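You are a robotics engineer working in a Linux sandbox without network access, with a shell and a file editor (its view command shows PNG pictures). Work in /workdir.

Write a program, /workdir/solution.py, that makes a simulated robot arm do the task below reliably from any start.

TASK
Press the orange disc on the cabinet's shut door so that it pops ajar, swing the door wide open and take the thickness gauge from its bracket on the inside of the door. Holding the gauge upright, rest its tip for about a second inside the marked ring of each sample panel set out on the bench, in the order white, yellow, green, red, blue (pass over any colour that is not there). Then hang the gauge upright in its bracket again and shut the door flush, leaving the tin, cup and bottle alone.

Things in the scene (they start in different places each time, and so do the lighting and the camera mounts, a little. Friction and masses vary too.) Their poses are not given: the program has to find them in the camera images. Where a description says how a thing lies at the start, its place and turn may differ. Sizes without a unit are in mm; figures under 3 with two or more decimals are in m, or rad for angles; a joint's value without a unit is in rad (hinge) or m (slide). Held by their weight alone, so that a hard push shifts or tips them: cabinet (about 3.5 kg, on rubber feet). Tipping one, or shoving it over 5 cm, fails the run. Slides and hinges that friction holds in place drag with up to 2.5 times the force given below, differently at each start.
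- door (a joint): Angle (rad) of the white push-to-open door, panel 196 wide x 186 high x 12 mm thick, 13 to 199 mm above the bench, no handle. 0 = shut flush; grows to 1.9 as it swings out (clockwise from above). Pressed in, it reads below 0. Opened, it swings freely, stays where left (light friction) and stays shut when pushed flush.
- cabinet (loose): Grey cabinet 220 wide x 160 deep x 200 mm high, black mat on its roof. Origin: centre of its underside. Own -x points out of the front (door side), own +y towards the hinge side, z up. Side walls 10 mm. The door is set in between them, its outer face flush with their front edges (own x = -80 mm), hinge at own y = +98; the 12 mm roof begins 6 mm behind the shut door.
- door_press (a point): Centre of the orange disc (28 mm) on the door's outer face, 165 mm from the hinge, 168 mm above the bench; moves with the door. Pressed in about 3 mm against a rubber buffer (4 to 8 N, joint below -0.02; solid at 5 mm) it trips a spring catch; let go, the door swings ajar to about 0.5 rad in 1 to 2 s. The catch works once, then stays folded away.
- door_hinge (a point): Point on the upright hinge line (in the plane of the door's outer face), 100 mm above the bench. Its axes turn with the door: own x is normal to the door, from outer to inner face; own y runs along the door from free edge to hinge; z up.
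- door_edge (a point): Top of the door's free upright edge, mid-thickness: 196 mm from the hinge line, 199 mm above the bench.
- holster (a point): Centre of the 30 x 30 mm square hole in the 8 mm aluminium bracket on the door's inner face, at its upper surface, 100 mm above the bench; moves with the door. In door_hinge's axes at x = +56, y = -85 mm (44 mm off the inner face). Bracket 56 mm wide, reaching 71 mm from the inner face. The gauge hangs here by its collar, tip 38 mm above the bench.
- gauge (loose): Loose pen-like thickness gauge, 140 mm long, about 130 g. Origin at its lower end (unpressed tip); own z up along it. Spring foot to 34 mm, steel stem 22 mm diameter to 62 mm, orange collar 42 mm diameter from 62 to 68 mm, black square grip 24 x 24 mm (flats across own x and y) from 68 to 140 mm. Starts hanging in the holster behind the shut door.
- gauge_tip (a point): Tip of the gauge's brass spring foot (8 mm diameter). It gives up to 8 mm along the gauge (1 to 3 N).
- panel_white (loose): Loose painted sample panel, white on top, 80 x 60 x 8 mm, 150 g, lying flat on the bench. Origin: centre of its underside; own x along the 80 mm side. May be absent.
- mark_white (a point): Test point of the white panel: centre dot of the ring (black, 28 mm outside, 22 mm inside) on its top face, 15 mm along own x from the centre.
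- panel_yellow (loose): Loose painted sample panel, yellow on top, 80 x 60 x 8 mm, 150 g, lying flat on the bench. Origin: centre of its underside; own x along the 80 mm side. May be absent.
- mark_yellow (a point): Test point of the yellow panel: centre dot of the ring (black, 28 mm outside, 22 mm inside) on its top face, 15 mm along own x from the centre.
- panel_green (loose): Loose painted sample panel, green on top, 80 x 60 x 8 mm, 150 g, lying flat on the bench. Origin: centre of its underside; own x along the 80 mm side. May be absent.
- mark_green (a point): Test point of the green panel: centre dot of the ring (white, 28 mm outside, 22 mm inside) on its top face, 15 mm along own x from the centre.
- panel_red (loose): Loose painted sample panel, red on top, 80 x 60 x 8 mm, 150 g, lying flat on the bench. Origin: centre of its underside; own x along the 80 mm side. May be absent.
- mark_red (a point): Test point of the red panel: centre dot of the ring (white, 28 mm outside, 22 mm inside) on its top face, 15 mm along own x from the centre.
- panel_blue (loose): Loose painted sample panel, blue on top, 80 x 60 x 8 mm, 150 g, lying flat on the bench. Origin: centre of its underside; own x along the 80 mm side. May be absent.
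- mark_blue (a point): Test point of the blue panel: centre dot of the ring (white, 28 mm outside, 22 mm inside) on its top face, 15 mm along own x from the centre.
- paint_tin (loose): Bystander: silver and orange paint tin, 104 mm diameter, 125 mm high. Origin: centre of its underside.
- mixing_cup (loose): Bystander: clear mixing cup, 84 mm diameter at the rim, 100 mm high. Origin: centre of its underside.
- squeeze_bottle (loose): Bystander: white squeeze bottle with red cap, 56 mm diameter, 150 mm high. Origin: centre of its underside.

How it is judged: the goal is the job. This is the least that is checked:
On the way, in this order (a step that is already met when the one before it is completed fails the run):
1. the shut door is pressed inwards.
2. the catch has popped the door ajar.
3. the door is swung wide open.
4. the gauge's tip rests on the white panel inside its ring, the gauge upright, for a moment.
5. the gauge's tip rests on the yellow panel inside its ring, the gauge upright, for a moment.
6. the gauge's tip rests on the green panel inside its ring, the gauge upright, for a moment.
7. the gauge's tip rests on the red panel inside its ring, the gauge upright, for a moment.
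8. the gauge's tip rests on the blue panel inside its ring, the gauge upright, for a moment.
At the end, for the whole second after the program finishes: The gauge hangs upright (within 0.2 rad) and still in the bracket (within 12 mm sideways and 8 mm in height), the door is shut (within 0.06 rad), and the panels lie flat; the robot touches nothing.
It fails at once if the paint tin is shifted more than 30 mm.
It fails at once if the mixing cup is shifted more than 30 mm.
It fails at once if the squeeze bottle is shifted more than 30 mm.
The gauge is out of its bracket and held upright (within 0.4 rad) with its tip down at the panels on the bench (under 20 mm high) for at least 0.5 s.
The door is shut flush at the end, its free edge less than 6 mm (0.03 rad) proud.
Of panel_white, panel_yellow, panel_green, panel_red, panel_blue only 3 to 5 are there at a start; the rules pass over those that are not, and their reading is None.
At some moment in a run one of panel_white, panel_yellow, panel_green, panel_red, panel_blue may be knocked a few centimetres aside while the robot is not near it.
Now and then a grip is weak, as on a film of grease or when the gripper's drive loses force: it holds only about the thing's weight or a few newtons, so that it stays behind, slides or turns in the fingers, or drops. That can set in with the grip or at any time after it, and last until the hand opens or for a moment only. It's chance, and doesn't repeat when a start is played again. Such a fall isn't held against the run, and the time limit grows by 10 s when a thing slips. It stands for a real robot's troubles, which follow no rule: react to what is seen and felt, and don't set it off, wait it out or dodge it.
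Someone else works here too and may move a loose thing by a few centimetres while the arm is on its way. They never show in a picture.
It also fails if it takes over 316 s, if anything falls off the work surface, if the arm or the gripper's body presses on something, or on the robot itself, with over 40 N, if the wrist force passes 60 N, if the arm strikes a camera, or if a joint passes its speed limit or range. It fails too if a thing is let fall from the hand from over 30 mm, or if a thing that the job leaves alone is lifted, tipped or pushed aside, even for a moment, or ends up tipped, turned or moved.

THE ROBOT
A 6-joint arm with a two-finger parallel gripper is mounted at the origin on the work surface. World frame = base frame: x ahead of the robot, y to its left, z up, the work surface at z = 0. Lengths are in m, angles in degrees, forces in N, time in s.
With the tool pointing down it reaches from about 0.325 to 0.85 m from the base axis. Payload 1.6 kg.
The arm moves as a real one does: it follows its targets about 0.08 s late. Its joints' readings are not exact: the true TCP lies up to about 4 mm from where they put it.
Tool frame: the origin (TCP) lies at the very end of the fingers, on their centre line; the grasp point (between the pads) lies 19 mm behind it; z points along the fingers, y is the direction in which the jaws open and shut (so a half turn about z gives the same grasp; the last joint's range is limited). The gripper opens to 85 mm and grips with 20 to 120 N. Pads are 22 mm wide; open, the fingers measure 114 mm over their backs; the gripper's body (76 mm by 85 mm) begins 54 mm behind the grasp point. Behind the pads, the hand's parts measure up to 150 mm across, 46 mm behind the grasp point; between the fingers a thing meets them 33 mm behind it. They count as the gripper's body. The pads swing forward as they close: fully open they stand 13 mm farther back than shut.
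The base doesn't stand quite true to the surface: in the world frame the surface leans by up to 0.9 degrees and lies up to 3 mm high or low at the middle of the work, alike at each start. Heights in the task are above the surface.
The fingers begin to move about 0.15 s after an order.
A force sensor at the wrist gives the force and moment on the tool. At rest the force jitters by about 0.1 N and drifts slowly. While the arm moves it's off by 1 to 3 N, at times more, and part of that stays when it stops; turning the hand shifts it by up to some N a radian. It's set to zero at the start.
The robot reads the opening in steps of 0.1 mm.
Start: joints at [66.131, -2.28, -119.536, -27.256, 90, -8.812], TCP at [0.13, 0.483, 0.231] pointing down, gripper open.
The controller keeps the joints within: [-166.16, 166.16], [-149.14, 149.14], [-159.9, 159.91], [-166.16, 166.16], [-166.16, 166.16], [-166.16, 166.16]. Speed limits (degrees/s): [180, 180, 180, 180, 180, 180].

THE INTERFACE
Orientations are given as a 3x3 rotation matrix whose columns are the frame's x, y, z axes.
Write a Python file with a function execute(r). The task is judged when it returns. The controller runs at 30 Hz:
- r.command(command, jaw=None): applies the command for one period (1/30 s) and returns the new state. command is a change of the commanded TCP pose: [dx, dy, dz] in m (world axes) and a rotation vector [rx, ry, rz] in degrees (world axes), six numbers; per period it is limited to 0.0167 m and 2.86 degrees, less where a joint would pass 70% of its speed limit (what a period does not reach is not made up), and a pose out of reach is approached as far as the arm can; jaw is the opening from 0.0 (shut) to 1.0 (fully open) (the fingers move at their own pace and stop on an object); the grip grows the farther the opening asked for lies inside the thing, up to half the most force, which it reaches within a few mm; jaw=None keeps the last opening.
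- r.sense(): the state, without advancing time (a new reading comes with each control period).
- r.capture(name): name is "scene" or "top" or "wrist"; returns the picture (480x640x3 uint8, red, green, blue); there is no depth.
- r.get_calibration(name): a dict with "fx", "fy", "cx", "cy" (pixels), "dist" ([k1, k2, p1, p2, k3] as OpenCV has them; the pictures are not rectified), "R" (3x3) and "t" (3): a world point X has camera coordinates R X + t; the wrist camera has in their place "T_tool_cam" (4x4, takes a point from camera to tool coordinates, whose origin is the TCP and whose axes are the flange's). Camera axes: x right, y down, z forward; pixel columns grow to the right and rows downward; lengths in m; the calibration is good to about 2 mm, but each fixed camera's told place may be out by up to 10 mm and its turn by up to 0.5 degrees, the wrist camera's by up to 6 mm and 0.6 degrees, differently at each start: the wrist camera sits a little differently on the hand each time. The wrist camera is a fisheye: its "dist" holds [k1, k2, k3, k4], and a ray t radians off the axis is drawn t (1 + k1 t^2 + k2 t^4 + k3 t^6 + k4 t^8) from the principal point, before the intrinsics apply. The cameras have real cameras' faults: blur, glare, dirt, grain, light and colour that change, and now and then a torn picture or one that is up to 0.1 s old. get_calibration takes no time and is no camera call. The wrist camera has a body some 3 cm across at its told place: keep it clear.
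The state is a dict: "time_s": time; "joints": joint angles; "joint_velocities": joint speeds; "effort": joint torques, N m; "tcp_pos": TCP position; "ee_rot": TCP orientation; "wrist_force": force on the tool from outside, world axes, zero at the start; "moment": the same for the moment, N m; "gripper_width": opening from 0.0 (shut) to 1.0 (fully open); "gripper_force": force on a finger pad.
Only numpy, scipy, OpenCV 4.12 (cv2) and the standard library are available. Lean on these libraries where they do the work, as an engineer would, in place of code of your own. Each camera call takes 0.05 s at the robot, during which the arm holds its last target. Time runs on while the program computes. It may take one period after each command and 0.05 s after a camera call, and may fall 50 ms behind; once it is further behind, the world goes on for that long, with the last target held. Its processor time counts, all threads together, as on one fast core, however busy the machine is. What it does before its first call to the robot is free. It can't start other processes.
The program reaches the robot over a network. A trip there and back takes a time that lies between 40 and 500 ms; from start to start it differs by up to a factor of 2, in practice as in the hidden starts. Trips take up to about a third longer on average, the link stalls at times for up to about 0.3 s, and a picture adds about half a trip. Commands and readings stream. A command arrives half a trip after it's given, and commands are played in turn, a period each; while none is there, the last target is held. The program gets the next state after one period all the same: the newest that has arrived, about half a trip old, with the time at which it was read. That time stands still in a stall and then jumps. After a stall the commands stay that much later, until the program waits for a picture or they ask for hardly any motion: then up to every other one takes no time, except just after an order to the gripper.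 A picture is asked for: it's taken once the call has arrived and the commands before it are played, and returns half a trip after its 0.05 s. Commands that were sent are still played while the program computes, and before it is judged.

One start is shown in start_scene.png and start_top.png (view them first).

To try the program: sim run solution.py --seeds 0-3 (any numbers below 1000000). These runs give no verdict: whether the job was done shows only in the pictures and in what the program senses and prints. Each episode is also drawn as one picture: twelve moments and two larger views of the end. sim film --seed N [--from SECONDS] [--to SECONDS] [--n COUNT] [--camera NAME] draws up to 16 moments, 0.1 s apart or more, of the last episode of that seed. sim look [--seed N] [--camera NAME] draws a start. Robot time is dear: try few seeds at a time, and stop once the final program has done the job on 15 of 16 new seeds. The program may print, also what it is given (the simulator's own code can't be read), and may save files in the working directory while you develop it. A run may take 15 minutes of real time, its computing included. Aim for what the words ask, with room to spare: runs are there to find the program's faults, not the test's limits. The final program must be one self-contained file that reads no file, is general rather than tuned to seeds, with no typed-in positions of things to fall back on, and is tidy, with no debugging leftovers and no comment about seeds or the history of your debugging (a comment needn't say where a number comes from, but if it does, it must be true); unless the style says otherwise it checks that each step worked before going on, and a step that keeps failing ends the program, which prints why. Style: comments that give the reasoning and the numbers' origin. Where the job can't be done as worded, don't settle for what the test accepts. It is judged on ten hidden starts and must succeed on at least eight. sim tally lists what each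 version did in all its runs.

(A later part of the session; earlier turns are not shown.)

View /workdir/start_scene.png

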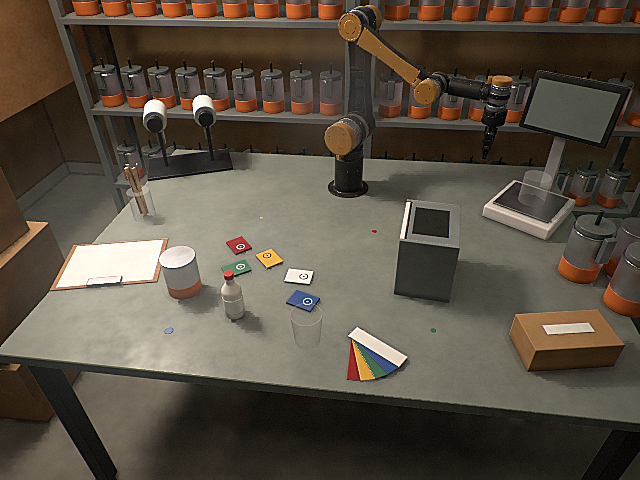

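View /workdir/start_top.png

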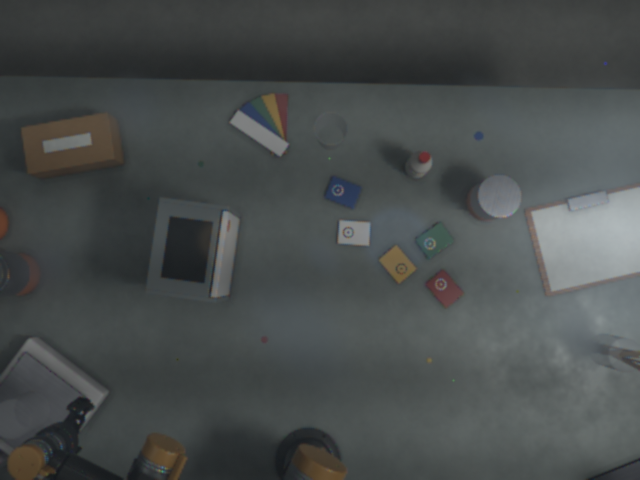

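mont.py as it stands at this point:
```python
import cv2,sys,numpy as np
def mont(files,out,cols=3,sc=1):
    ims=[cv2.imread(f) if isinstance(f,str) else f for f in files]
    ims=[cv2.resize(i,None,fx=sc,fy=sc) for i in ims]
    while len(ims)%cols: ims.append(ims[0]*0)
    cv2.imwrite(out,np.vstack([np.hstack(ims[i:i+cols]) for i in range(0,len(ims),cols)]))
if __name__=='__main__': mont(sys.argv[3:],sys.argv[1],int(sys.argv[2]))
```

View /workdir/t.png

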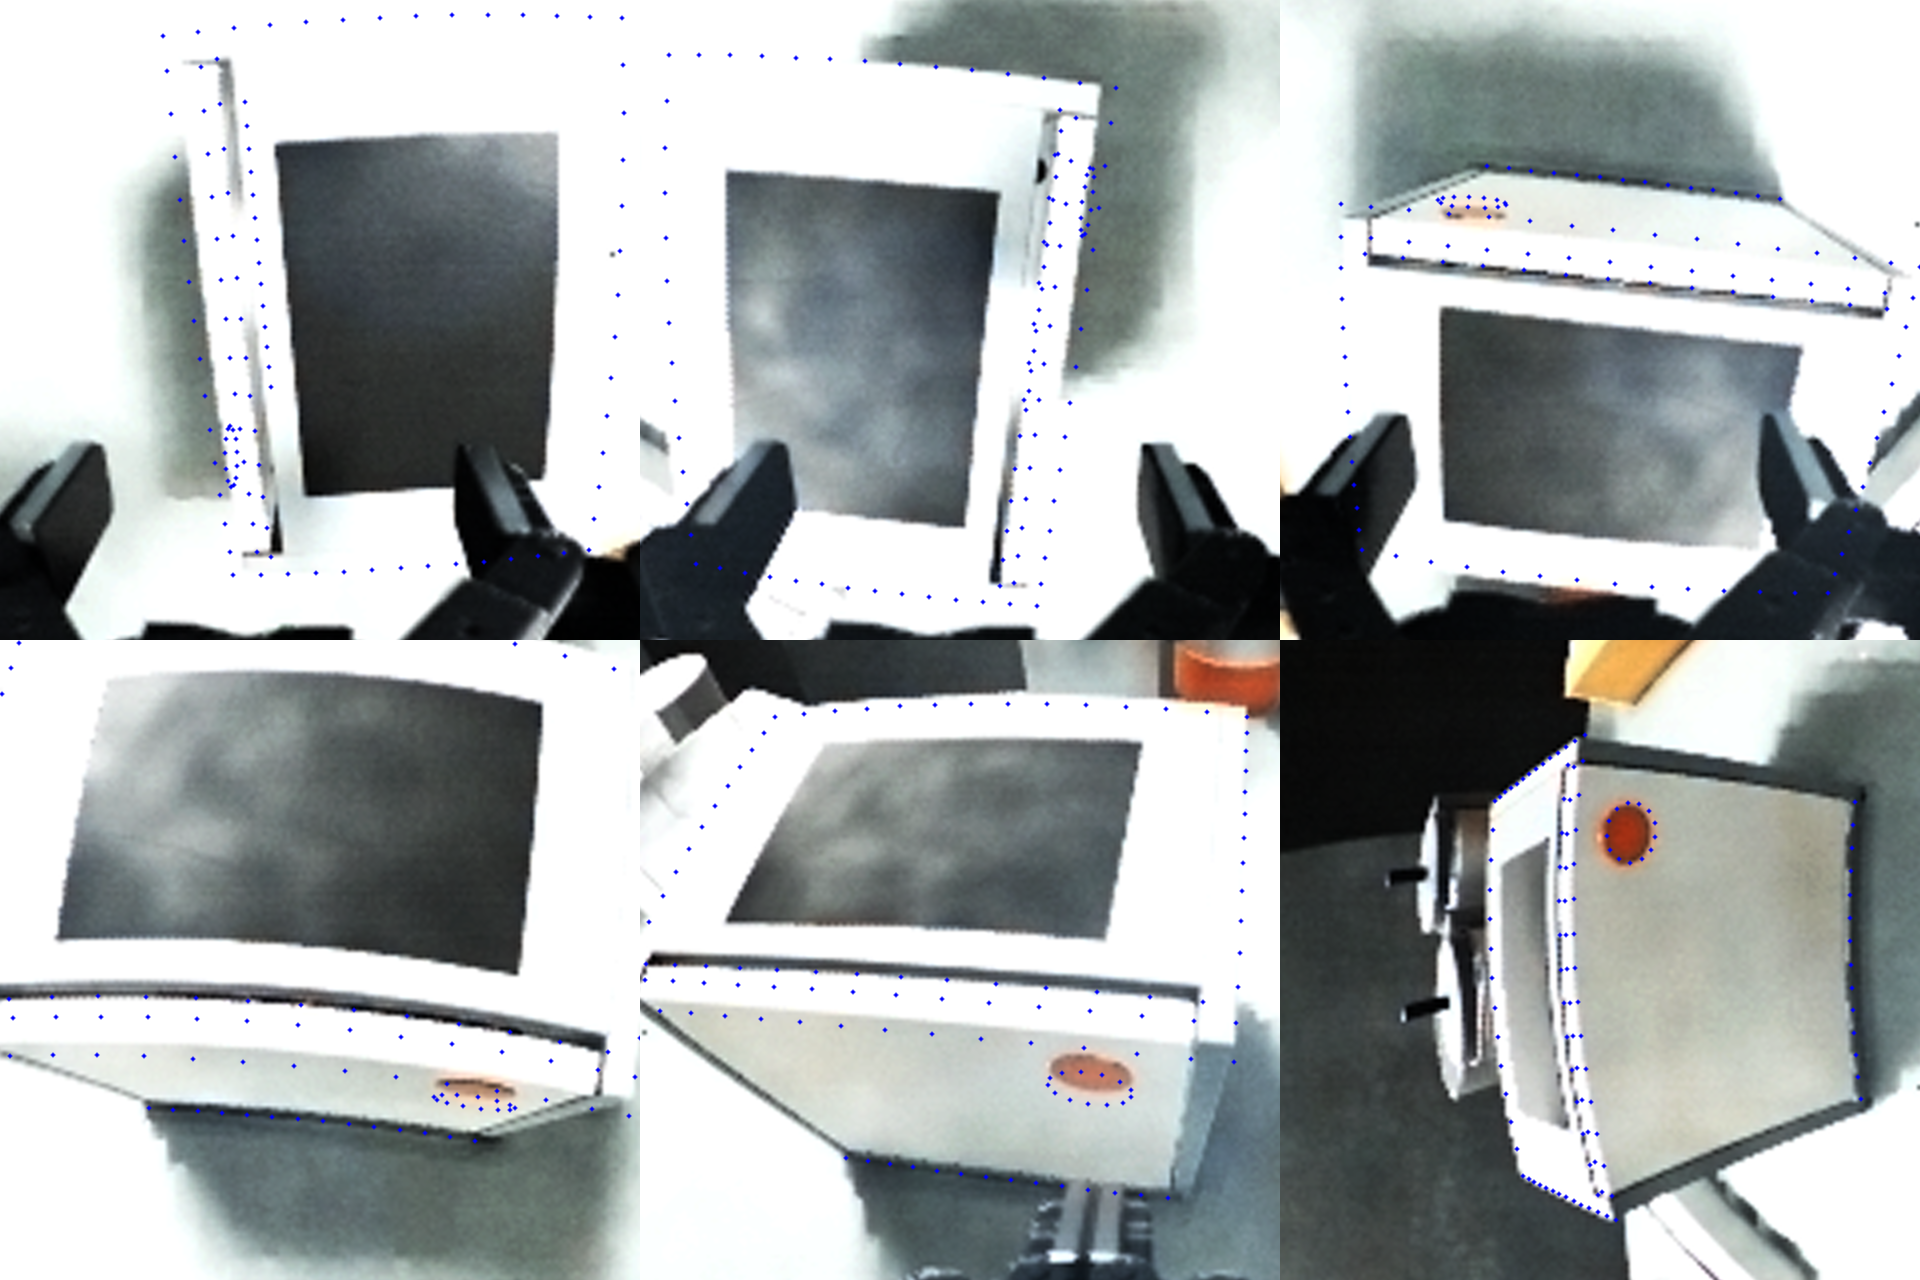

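```bash
cd /workdir; cat > p2b.py <<'E'
def execute(r):
  a=Arm(r)
  try:
    a.move(a.p+[0,0,.07]); a.wait(.7); a.p=np.array(a.s['tcp_pos']); a.R=np.array(a.s['ee_rot'])
    yaw=1.4602;R=Rot.from_rotvec([.0125,0,0]).as_matrix()@Rz(yaw);O=np.array([.418,.439,.2078])-R[:,2]*.2003
    def door(th,x,y,z): return O+R@(np.array([-.08,.098,0])+Rz(-th)@[x,y,z])
    a.move([.42,.3,.3],down(yaw),jaw=0)
    Rp=down(yaw,.7);e=Rp[:,0]*.011
    a.move(door(0,-.03,-.165,.168)-e,Rp);a.move(door(0,-.008,-.165,.168)-e);a.shot('pre')
    f0=np.array(a.s['wrist_force'])
    for i in range(150):
        a.step(a.p+R[:,0]*.0001,a.R);f=(a.s['wrist_force']-f0)@R[:,0]
        if i%5==0:print(i,round(((a.s['tcp_pos']+e-O)@R)[0]+.08,4),round(f,2))
        if f<-9:break
    a.wait(.3);print('f',a.s['wrist_force']-f0)
    a.move(door(0,-.12,-.165,.24)-e,v=.2); a.wait(1.5)
    a.shot('ajar',('wrist','top','scene'))
    def st(th,z): return door(th,.006,-.15,z),down(yaw-np.pi/2-th)
    a.move(*st(.5,.25),jaw=.7);a.shot('above',('wrist','top'))
    a.move(*st(.5,.178),v=.05);a.shot('down');a.wait(1,.19);a.shot('clos')
    for u in np.linspace(0,1,150):
        u=u*u*(3-2*u);a.step(*st(.5+u*1.25,.178))
    a.shot('open');a.wait(.8,.5);a.move(*st(1.75,.25))
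    th=1.75;Rg=down(yaw-th)
    a.move(door(th,.056,-.085,.24),Rg,jaw=.7);a.shot('g1',('wrist','top','scene'))
    a.move(door(th,.056,-.085,.19),Rg);a.shot('g2')
    a.move(door(th,.056,-.085,.140),Rg,v=.05);a.shot('g3');a.wait(1.2,.1);a.shot('g4');print(a.s['gripper_width']*85,a.s['gripper_force'])
    a.move(door(th,.056,-.085,.215),Rg,v=.05);a.shot('g5',('wrist','top','scene'))
    a.move(door(th,.12,-.085,.27),Rg);a.shot('g6',('wrist','top','scene'))
    a.move([.45,0,.25],down(0));
    a.move([.58,-.143,.15],down(0));a.shot('p0',('wrist','top','scene'))
    a.move([.66,-.143,.125],down(0));a.shot('p1',('wrist','top','scene'))
    f0=np.array(a.s['wrist_force'])
    for i in range(200):
        a.step(a.p-[0,0,.00015],a.R);f=(a.s['wrist_force']-f0)[2]
        if i%6==0:print(i,round(a.s['tcp_pos'][2],4),round(f,2))
        if f>4:break
    a.shot('p2');a.move(a.p+[0,0,.15]);a.move([.45,0,.27],down(0))
    a.move(door(th,.056,-.085,.27),Rg);a.move(door(th,.056,-.085,.215),Rg);a.shot('h0')
    a.move(door(th,.056,-.085,.141),Rg,v=.03);a.shot('h1');a.wait(1,.7);a.move(door(th,.056,-.085,.25));a.shot('h2',('wrist','top'))
    a.move(*st(th,.25),jaw=.5);a.move(*st(th,.178),v=.05);a.wait(1,.19)
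    for u in np.linspace(0,1,150):
        u=u*u*(3-2*u);a.step(*st(th-u*1.4,.178))
    a.shot('c0');a.wait(.8,.45);a.move(*st(.35,.25));a.shot('c1',('top',))
    a.move(door(.35,-.05,-.165,.24),Rp,jaw=0);a.move(door(.35,-.02,-.165,.168)-e,Rp)
    for th in np.linspace(.47,.03,120):a.step(door(th,0,-.165,.168)-e,Rp)
    a.wait(.5);f0=np.array(a.s['wrist_force'])
    for i in range(70):
        a.step(a.p+R[:,0]*.0001,a.R);f=(a.s['wrist_force']-f0)@R[:,0]
        if i%5==0:print(i,round(((a.s['tcp_pos']+e-O)@R)[0]+.08,4),round(f,2))
        if f<-4:break
    a.move(a.p-R[:,0]*.008,v=.005);a.move(door(0,-.06,-.165,.22));a.shot('end',('wrist','top'))
  finally:
    pickle.dump((a.cal,a.shots,a.log),open('d/p2.pkl','wb'))
E
cat lib0.py p2b.py > p2.py; sim run p2.py --seeds 0
python - <<'E'
import pickle,cv2
from mont import mont
cal,sh,log=pickle.load(open('d/p2.pkl','rb'))
def f(s):
    i=s[2][...,::-1].copy()
    if s[1]=='wrist': i=cv2.resize(i[80:320,160:480],None,fx=2,fy=2,interpolation=cv2.INTER_CUBIC)
    cv2.putText(i,s[0],(5,25),0,1,(0,0,255),2);return i
mont([f(s) for s in sh if s[1]=='wrist' and s[0] not in('down','open','c0','clos','h1','g3')],'t.png',3)
mont([f(s) for s in sh if s[1]!='wrist' and s[0] in('ajar','g1','g6','p1','end')],'t2.png',3)
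E
```

View /workdir/t.png

View /workdir/t2.png

```text
seed 0: ran (109.9 s, 0.31 s of it while the program computed)
  peaks (forces smoothed over 0.04 s; joint_speed as a share of its limit): {'wrist_N': 14.38, 'joint_speed': 0.46}; upsets: ['panel_yellow knocked at 42.9 s']
  printed:
    pre 6.3 [0.0002 0.0002 0.    ] [  14.   22. -130.  -79.  127.  -64.] [-0.3 -0.2  0.8]
    0 -0.0078 0.01
    5 -0.0079 0.22
    10 -0.0079 0.19
    15 -0.0077 0.12
    20 -0.007 0.29
    25 -0.0063 0.21
    30 -0.0056 -0.07
    35 -0.0051 0.16
    40 -0.0046 0.09
    45 -0.0041 0.09
    50 -0.0036 -0.01
    55 -0.0031 0.03
    60 -0.0026 0.05
    65 -0.0021 0.17
    70 -0.0016 -0.08
    75 -0.0011 0.01
    80 -0.0006 -0.08
    85 -0.0001 -0.09
    90 0.0005 -0.06
    95 0.0008 -0.01
    100 0.0011 -1.8
    105 0.0014 -2.91
    110 0.0018 -3.52
    115 0.0023 -4.08
    120 0.0028 -5.03
    125 0.0032 -5.38
    130 0.0037 -6.2
    135 0.0041 -6.95
    140 0.0045 -7.58
    145 0.0049 -8.69
    f [ -8.8555 -10.1807   5.0449]
    ajar 16.1 [ 0.0002  0.0001 -0.    ] [   1.   -2. -133.  -47.  130.  -81.] [-0.5 -0.1  0.9]
    above 20.7 [ 0.0002  0.0001 -0.    ] [  25.   -0. -113.  -23.   90.   60.] [ 0.9 -2.   0. ]
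    down 23.9 [0.0003 0.0001 0.    ] [  25.    6. -120.  -36.   90.   60.] [ 1.1 -1.9  0.2]
    clos 26.0 [0.0003 0.0001 0.    ] [  25.    6. -120.  -36.   90.   60.] [ 0.7 -2.   0.2]
    open 32.2 [ 0.0002  0.0001 -0.    ] [  27.  -25. -145.  -30.   90.  134.] [ 0.  -3.4 -0. ]
    g1 37.8 [ 0.0002  0.0001 -0.    ] [  29.  -14. -127.  -23.   90.   45.] [ 0.9 -1.7 -0.1]
    g2 39.2 [0.0001 0.0003 0.    ] [  29.   -9. -133.  -33.   90.   45.] [ 1.  -1.5  0.1]
    g3 41.7 [0.0003 0.0001 0.    ] [  29.   -2. -137.  -45.   90.   45.] [ 1.  -1.5  0.1]
    g4 43.9 [0.0004 0.0002 0.0002] [  29.   -2. -137.  -45.   90.   45.] [ 0.7 -1.9  4.8]
    26.210655737704915 58.51675562560558
    g5 48.1 [ 0.0002  0.0001 -0.0001] [  29.  -12. -130.  -28.   90.   45.] [ 1.3 -1.6 -1.4]
    g6 50.6 [-0.0002  0.0008 -0.    ] [  23.   -9. -118.  -18.   90.   40.] [ 1.2 -1.5 -1.3]
    p0 56.1 [0.0007 0.0017 0.    ] [ -21.   20. -110.  -39.   90.  -21.] [ 1.1 -1.1 -1.2]
    p1 58.5 [ 0.0002  0.0001 -0.0001] [-19.  32. -95. -37.  90. -19.] [ 1.  -1.1 -1.2]
    0 0.1249 0.05
    6 0.1249 0.03
    12 0.1244 -0.05
    18 0.1239 0.26
    24 0.1232 0.12
    30 0.1218 0.12
    36 0.1207 0.06
    42 0.1198 0.11
    48 0.1188 0.02
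    54 0.1179 -0.08
    60 0.117 -0.27
    66 0.1161 0.04
    72 0.1152 0.06
    78 0.1143 0.09
    84 0.1134 0.47
    90 0.1128 1.21
    96 0.1118 1.51
    102 0.1108 1.72
    108 0.1099 2.04
    114 0.109 2.25
    120 0.1081 2.65
    126 0.1072 2.82
    132 0.1064 2.84
    138 0.1055 3.12
    p2 64.3 [ 0.0009 -0.0001  0.0011] [-19.  34. -96. -40.  90. -19.] [-0.5 -0.6  7.3]
    h0 71.1 [0.0002 0.0002 0.0001] [  29.  -12. -130.  -28.   90.   45.] [ 1.2 -1.6 -1.1]
    h1 75.8 [ 0.0002  0.0001 -0.    ] [  29.   -3. -137.  -45.   90.   45.] [ 1.1 -1.4 -1.1]
    h2 79.3 [ 0.0002  0.0001 -0.    ] [  28.  -15. -126.  -21.   90.   45.] [ 1.2 -1.4 -0. ]
    c0 90.9 [ 0.0002  0.0001 -0.0001] [  26.    9. -117.  -36.   90.   53.] [ 1.2 -2.5 -0.1]
    c1 93.3 [ 0.0002  0.0001 -0.0001] [  26.    3. -110.  -23.   90.   53.] [ 1.1 -1.8  0.1]
    0 -0.0048 0.02
    5 -0.0048 -0.06
    10 -0.0046 -0.21
    15 -0.0041 -0.12
    20 -0.0036 -0.05
    25 -0.0031 0.06
    30 -0.0026 -0.04
    35 -0.0021 -0.1
    40 -0.0016 -0.12
    45 -0.0011 0.01
    50 -0.0006 -0.13
    55 -0.0002 0.05
    60 0.0003 -0.12
    65 0.0008 -0.2
    end 108.2 [0.0001 0.0003 0.0001] [   9.    7. -131.  -61.  128.  -70.] [-0.  -0.2  1.1]
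seed 0 drawn, picture: /workdir/pics/film_3_0.png
1 run
```

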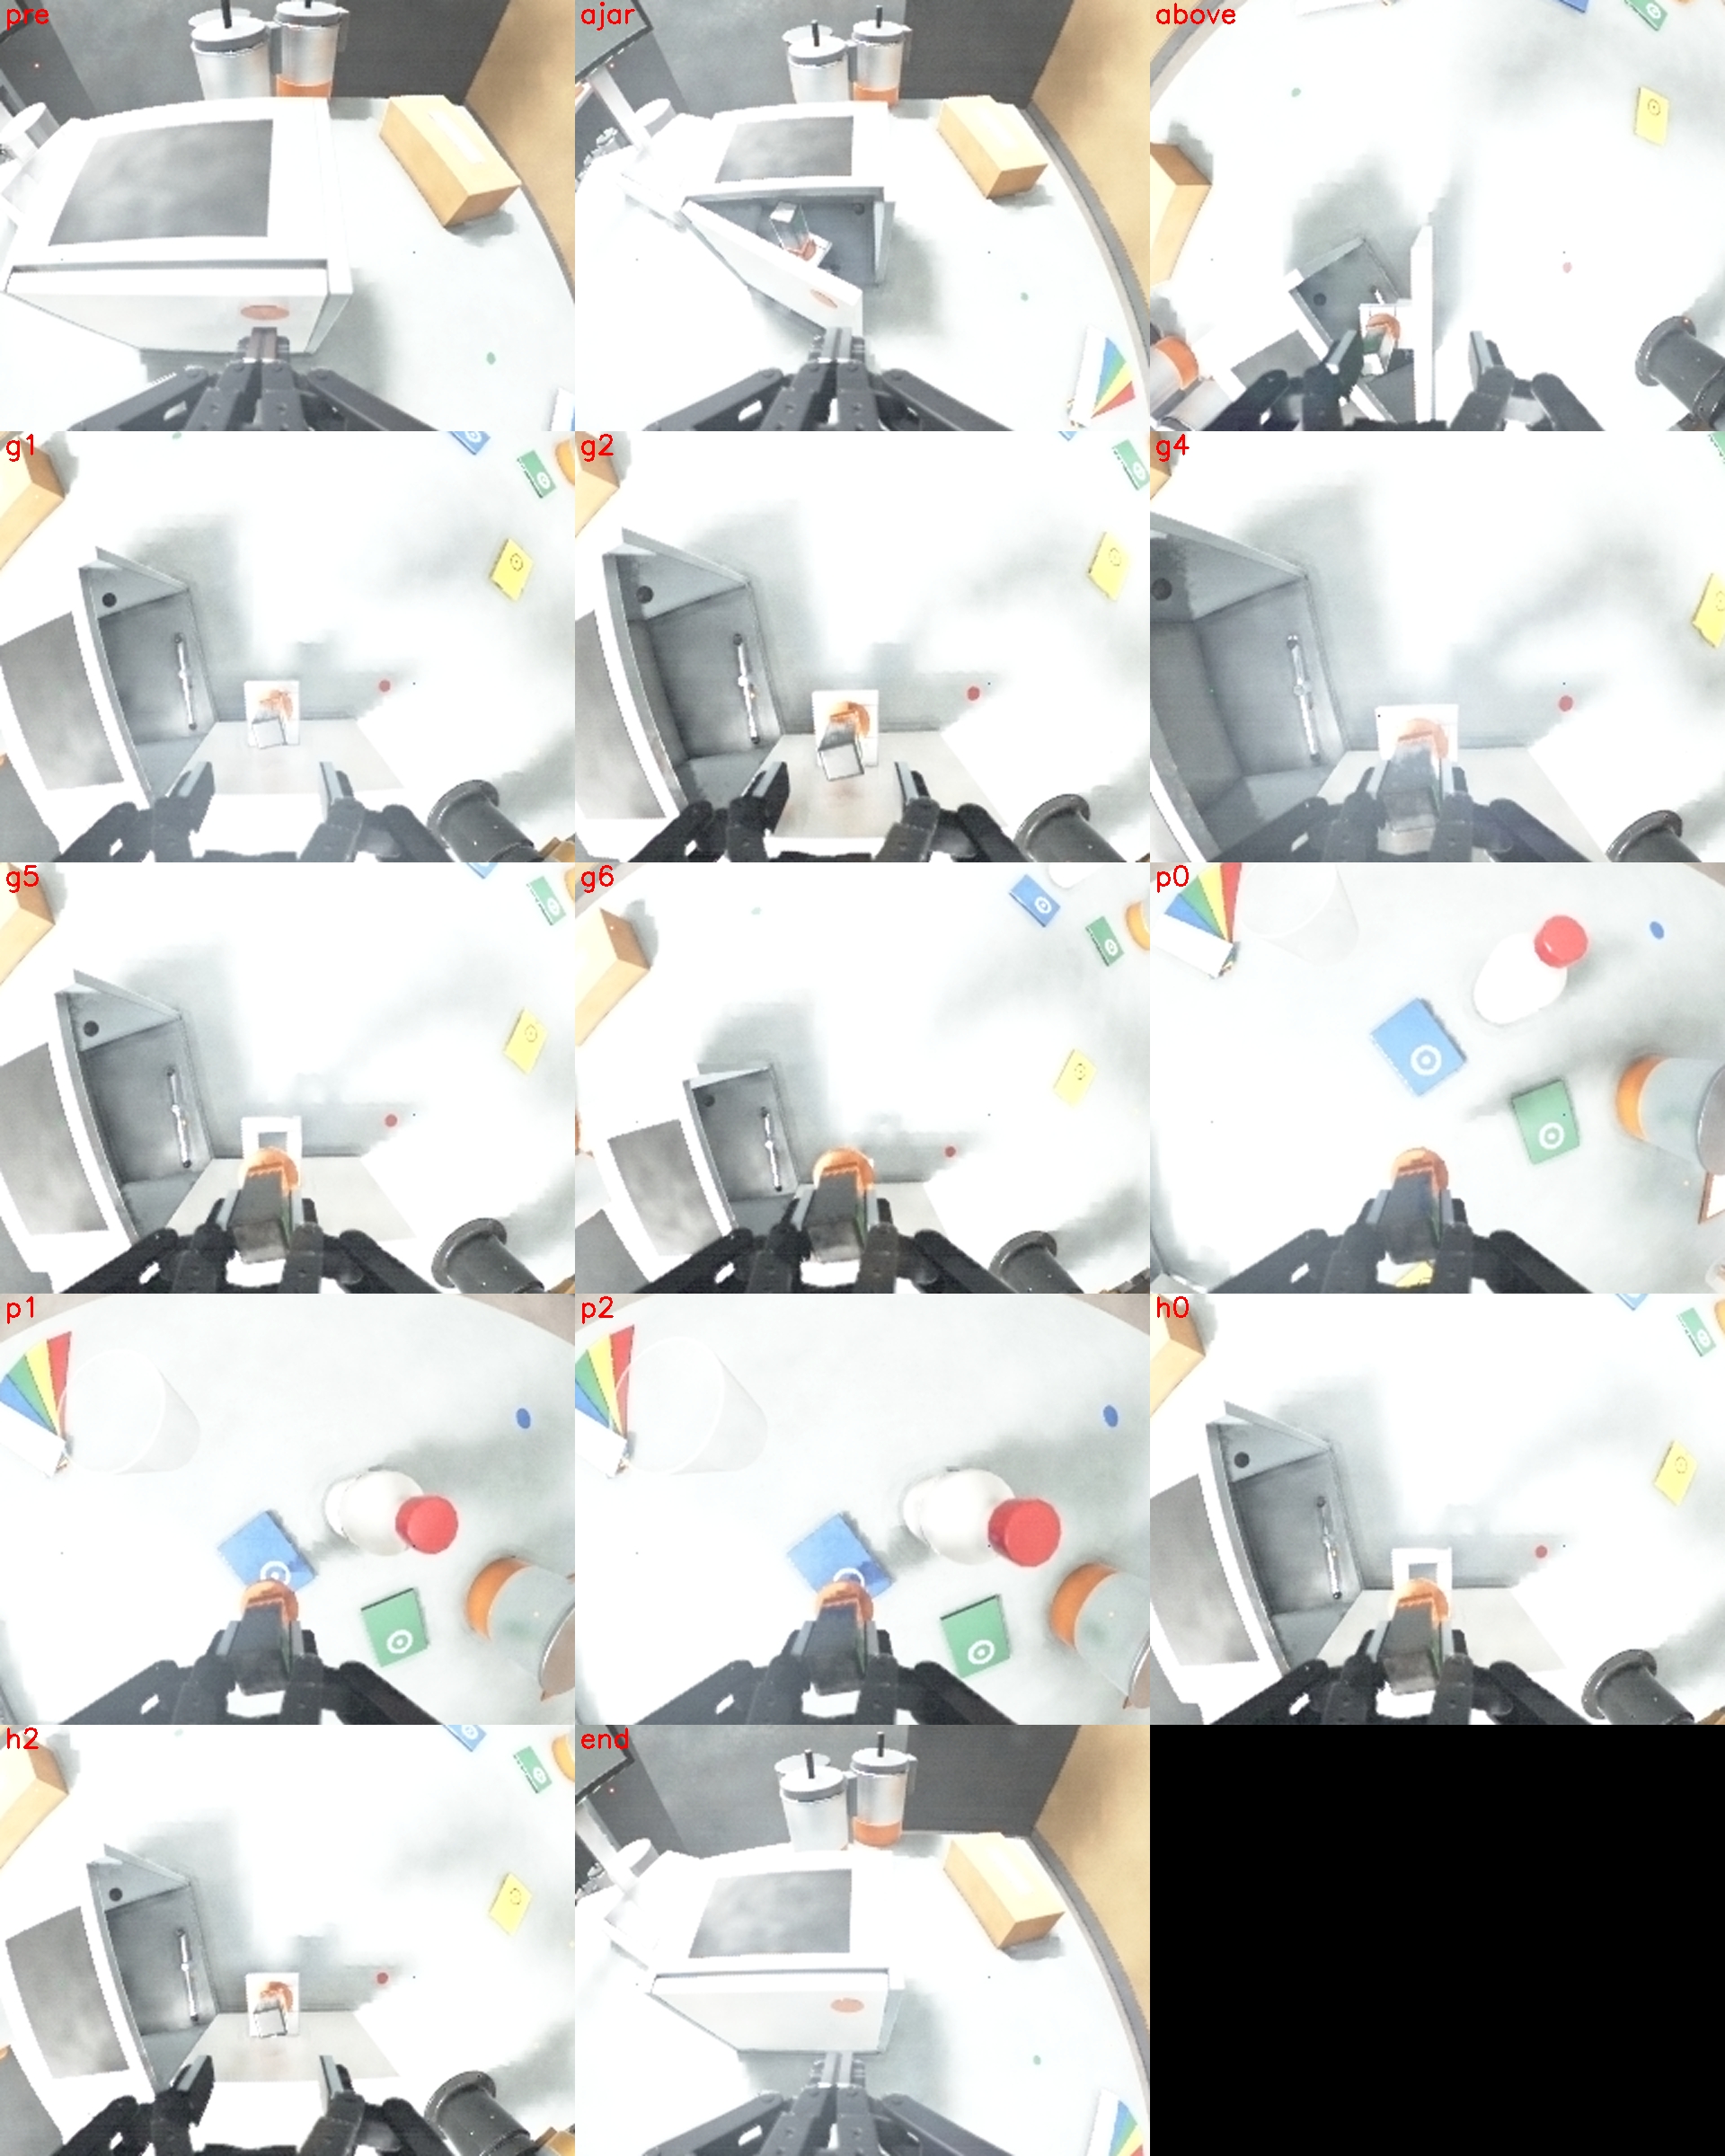

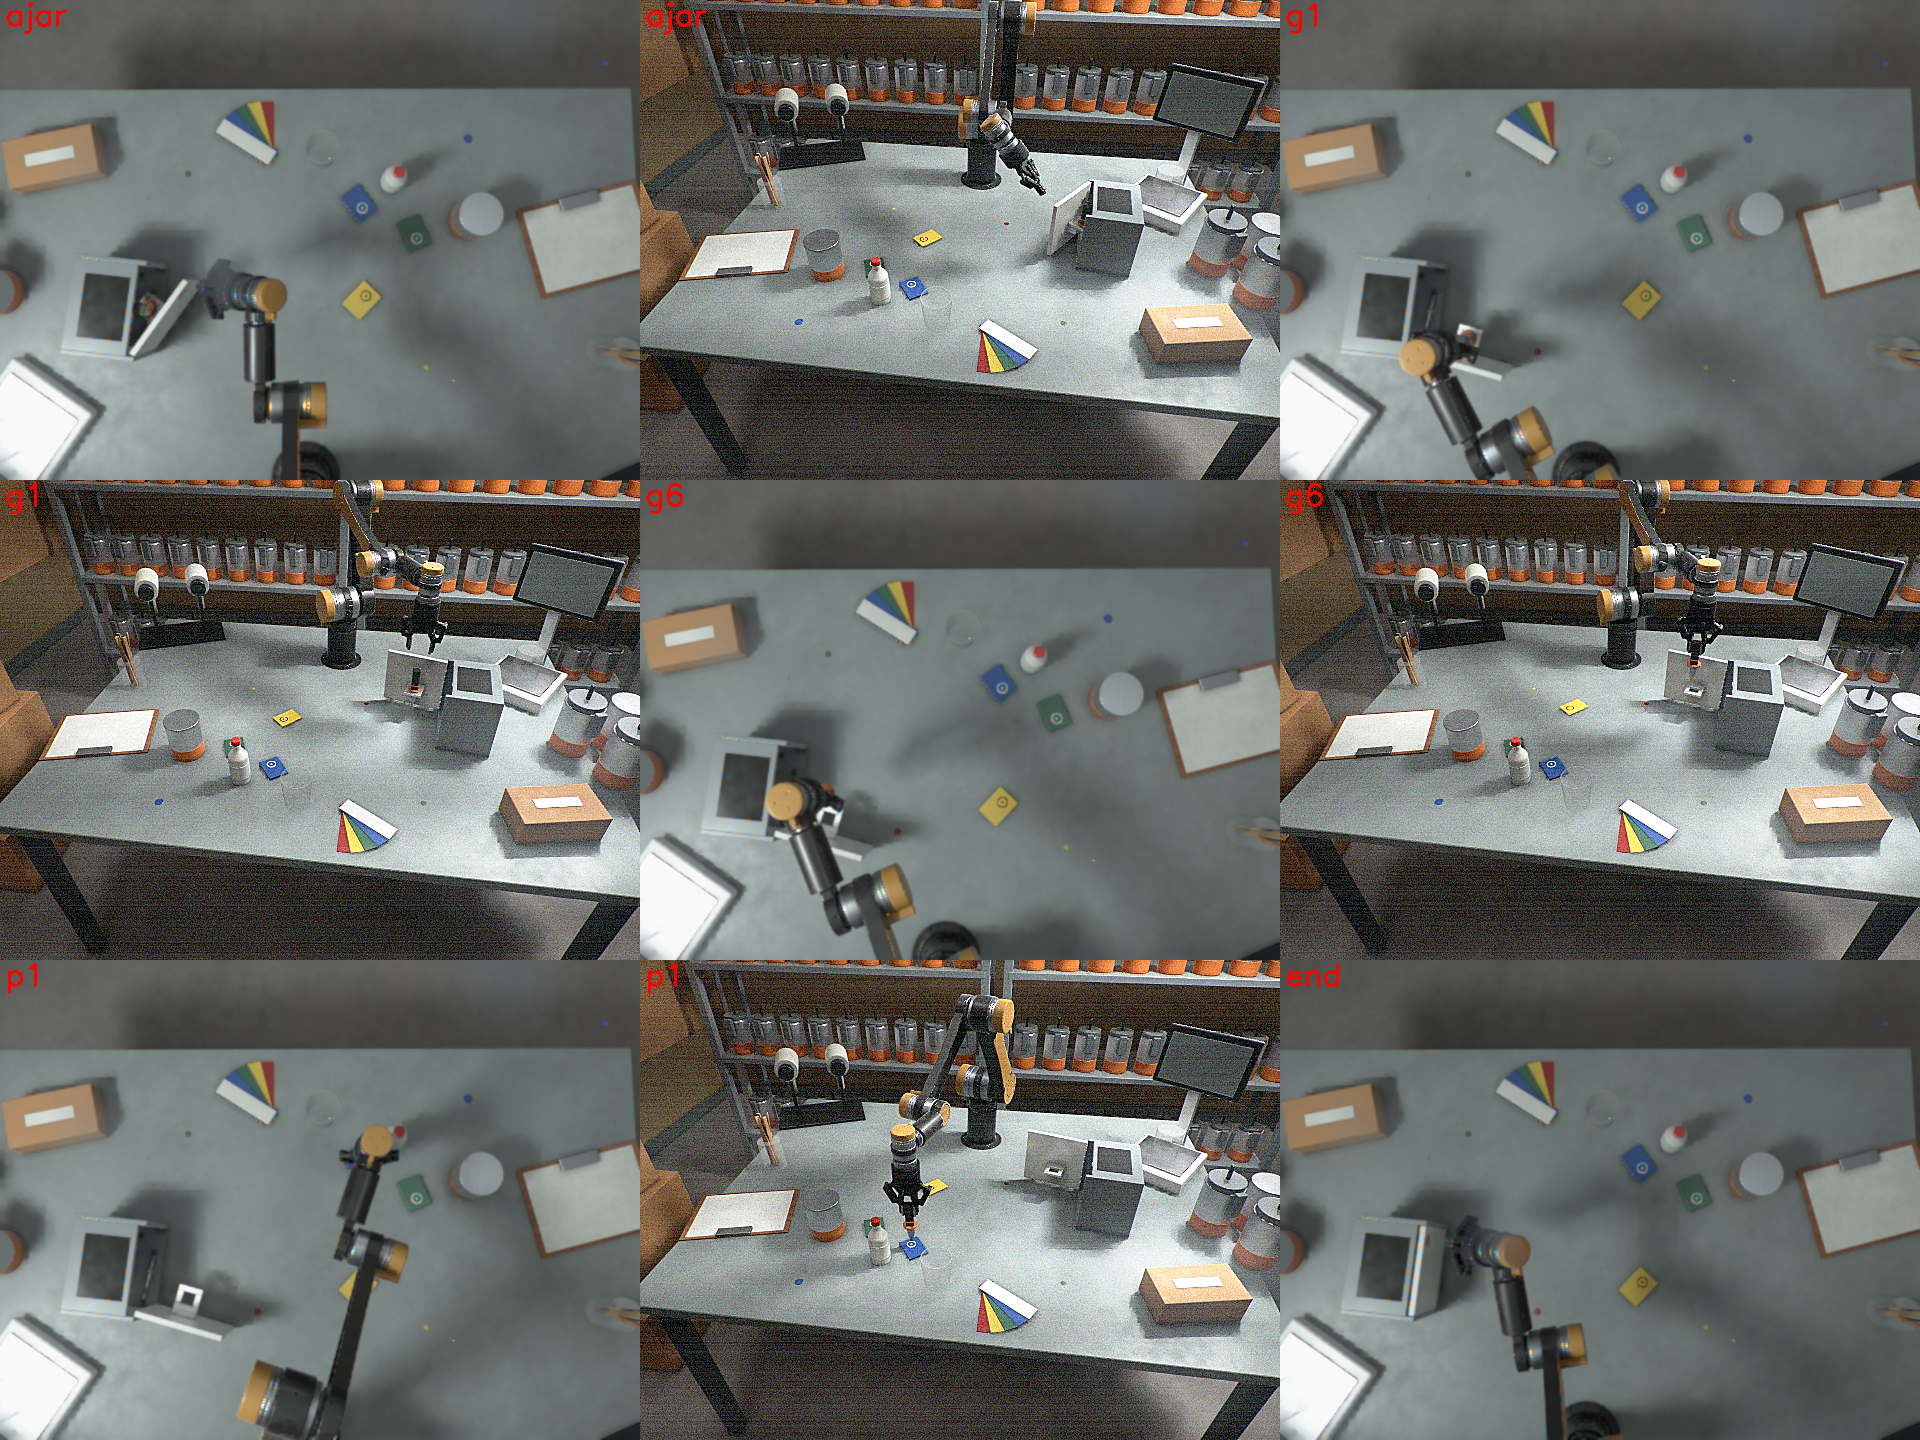

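```bash
cd /workdir; mkdir -p tops; for s in $(seq 0 11); do cp pics/look_$((s+1)).png tops/$s.png; done; time (for s in $(seq 12 47); do f=$(sim look --seed $s --camera top | awk '{print $2}'); cp $f tops/$s.png; done); for s in 1 2 3 8 9 11; do f=$(sim look --seed $s --camera wrist | awk '{print $2}'); cp $f d/w$s.png; done; python mont.py t.png 3 d/w*.png; sim tally
python - <<'E'
import pickle,cv2
from mont import mont
cal,sh,log=pickle.load(open('d/p2.pkl','rb'))
mont([cv2.resize(s[2][190:290,270:350,::-1],None,fx=7,fy=7,interpolation=cv2.INTER_CUBIC) for s in sh if s[1]=='wrist' and s[0] in('g1','g2','g3','g5','p0','h2')],'t2.png',3)
E
```

View /workdir/t.png

View /workdir/t2.png

```text
version 1, p0.py: 1 runs, on seeds 0; peak wrist force 1 N, highest fall 0 mm, largest shift of a thing to be left alone 0 mm
version 2, p1.py: 1 runs, on seeds 0; peak wrist force 1 N, highest fall 0 mm, largest shift of a thing to be left alone 0 mm
version 3, p2.py: 1 runs, on seeds 0; peak wrist force 14 N, highest fall 0 mm, largest shift of a thing to be left alone 0 mm
The program as it stands hasn't run.

real	4m6.703s
user	0m2.281s
sys	0m0.873s
```

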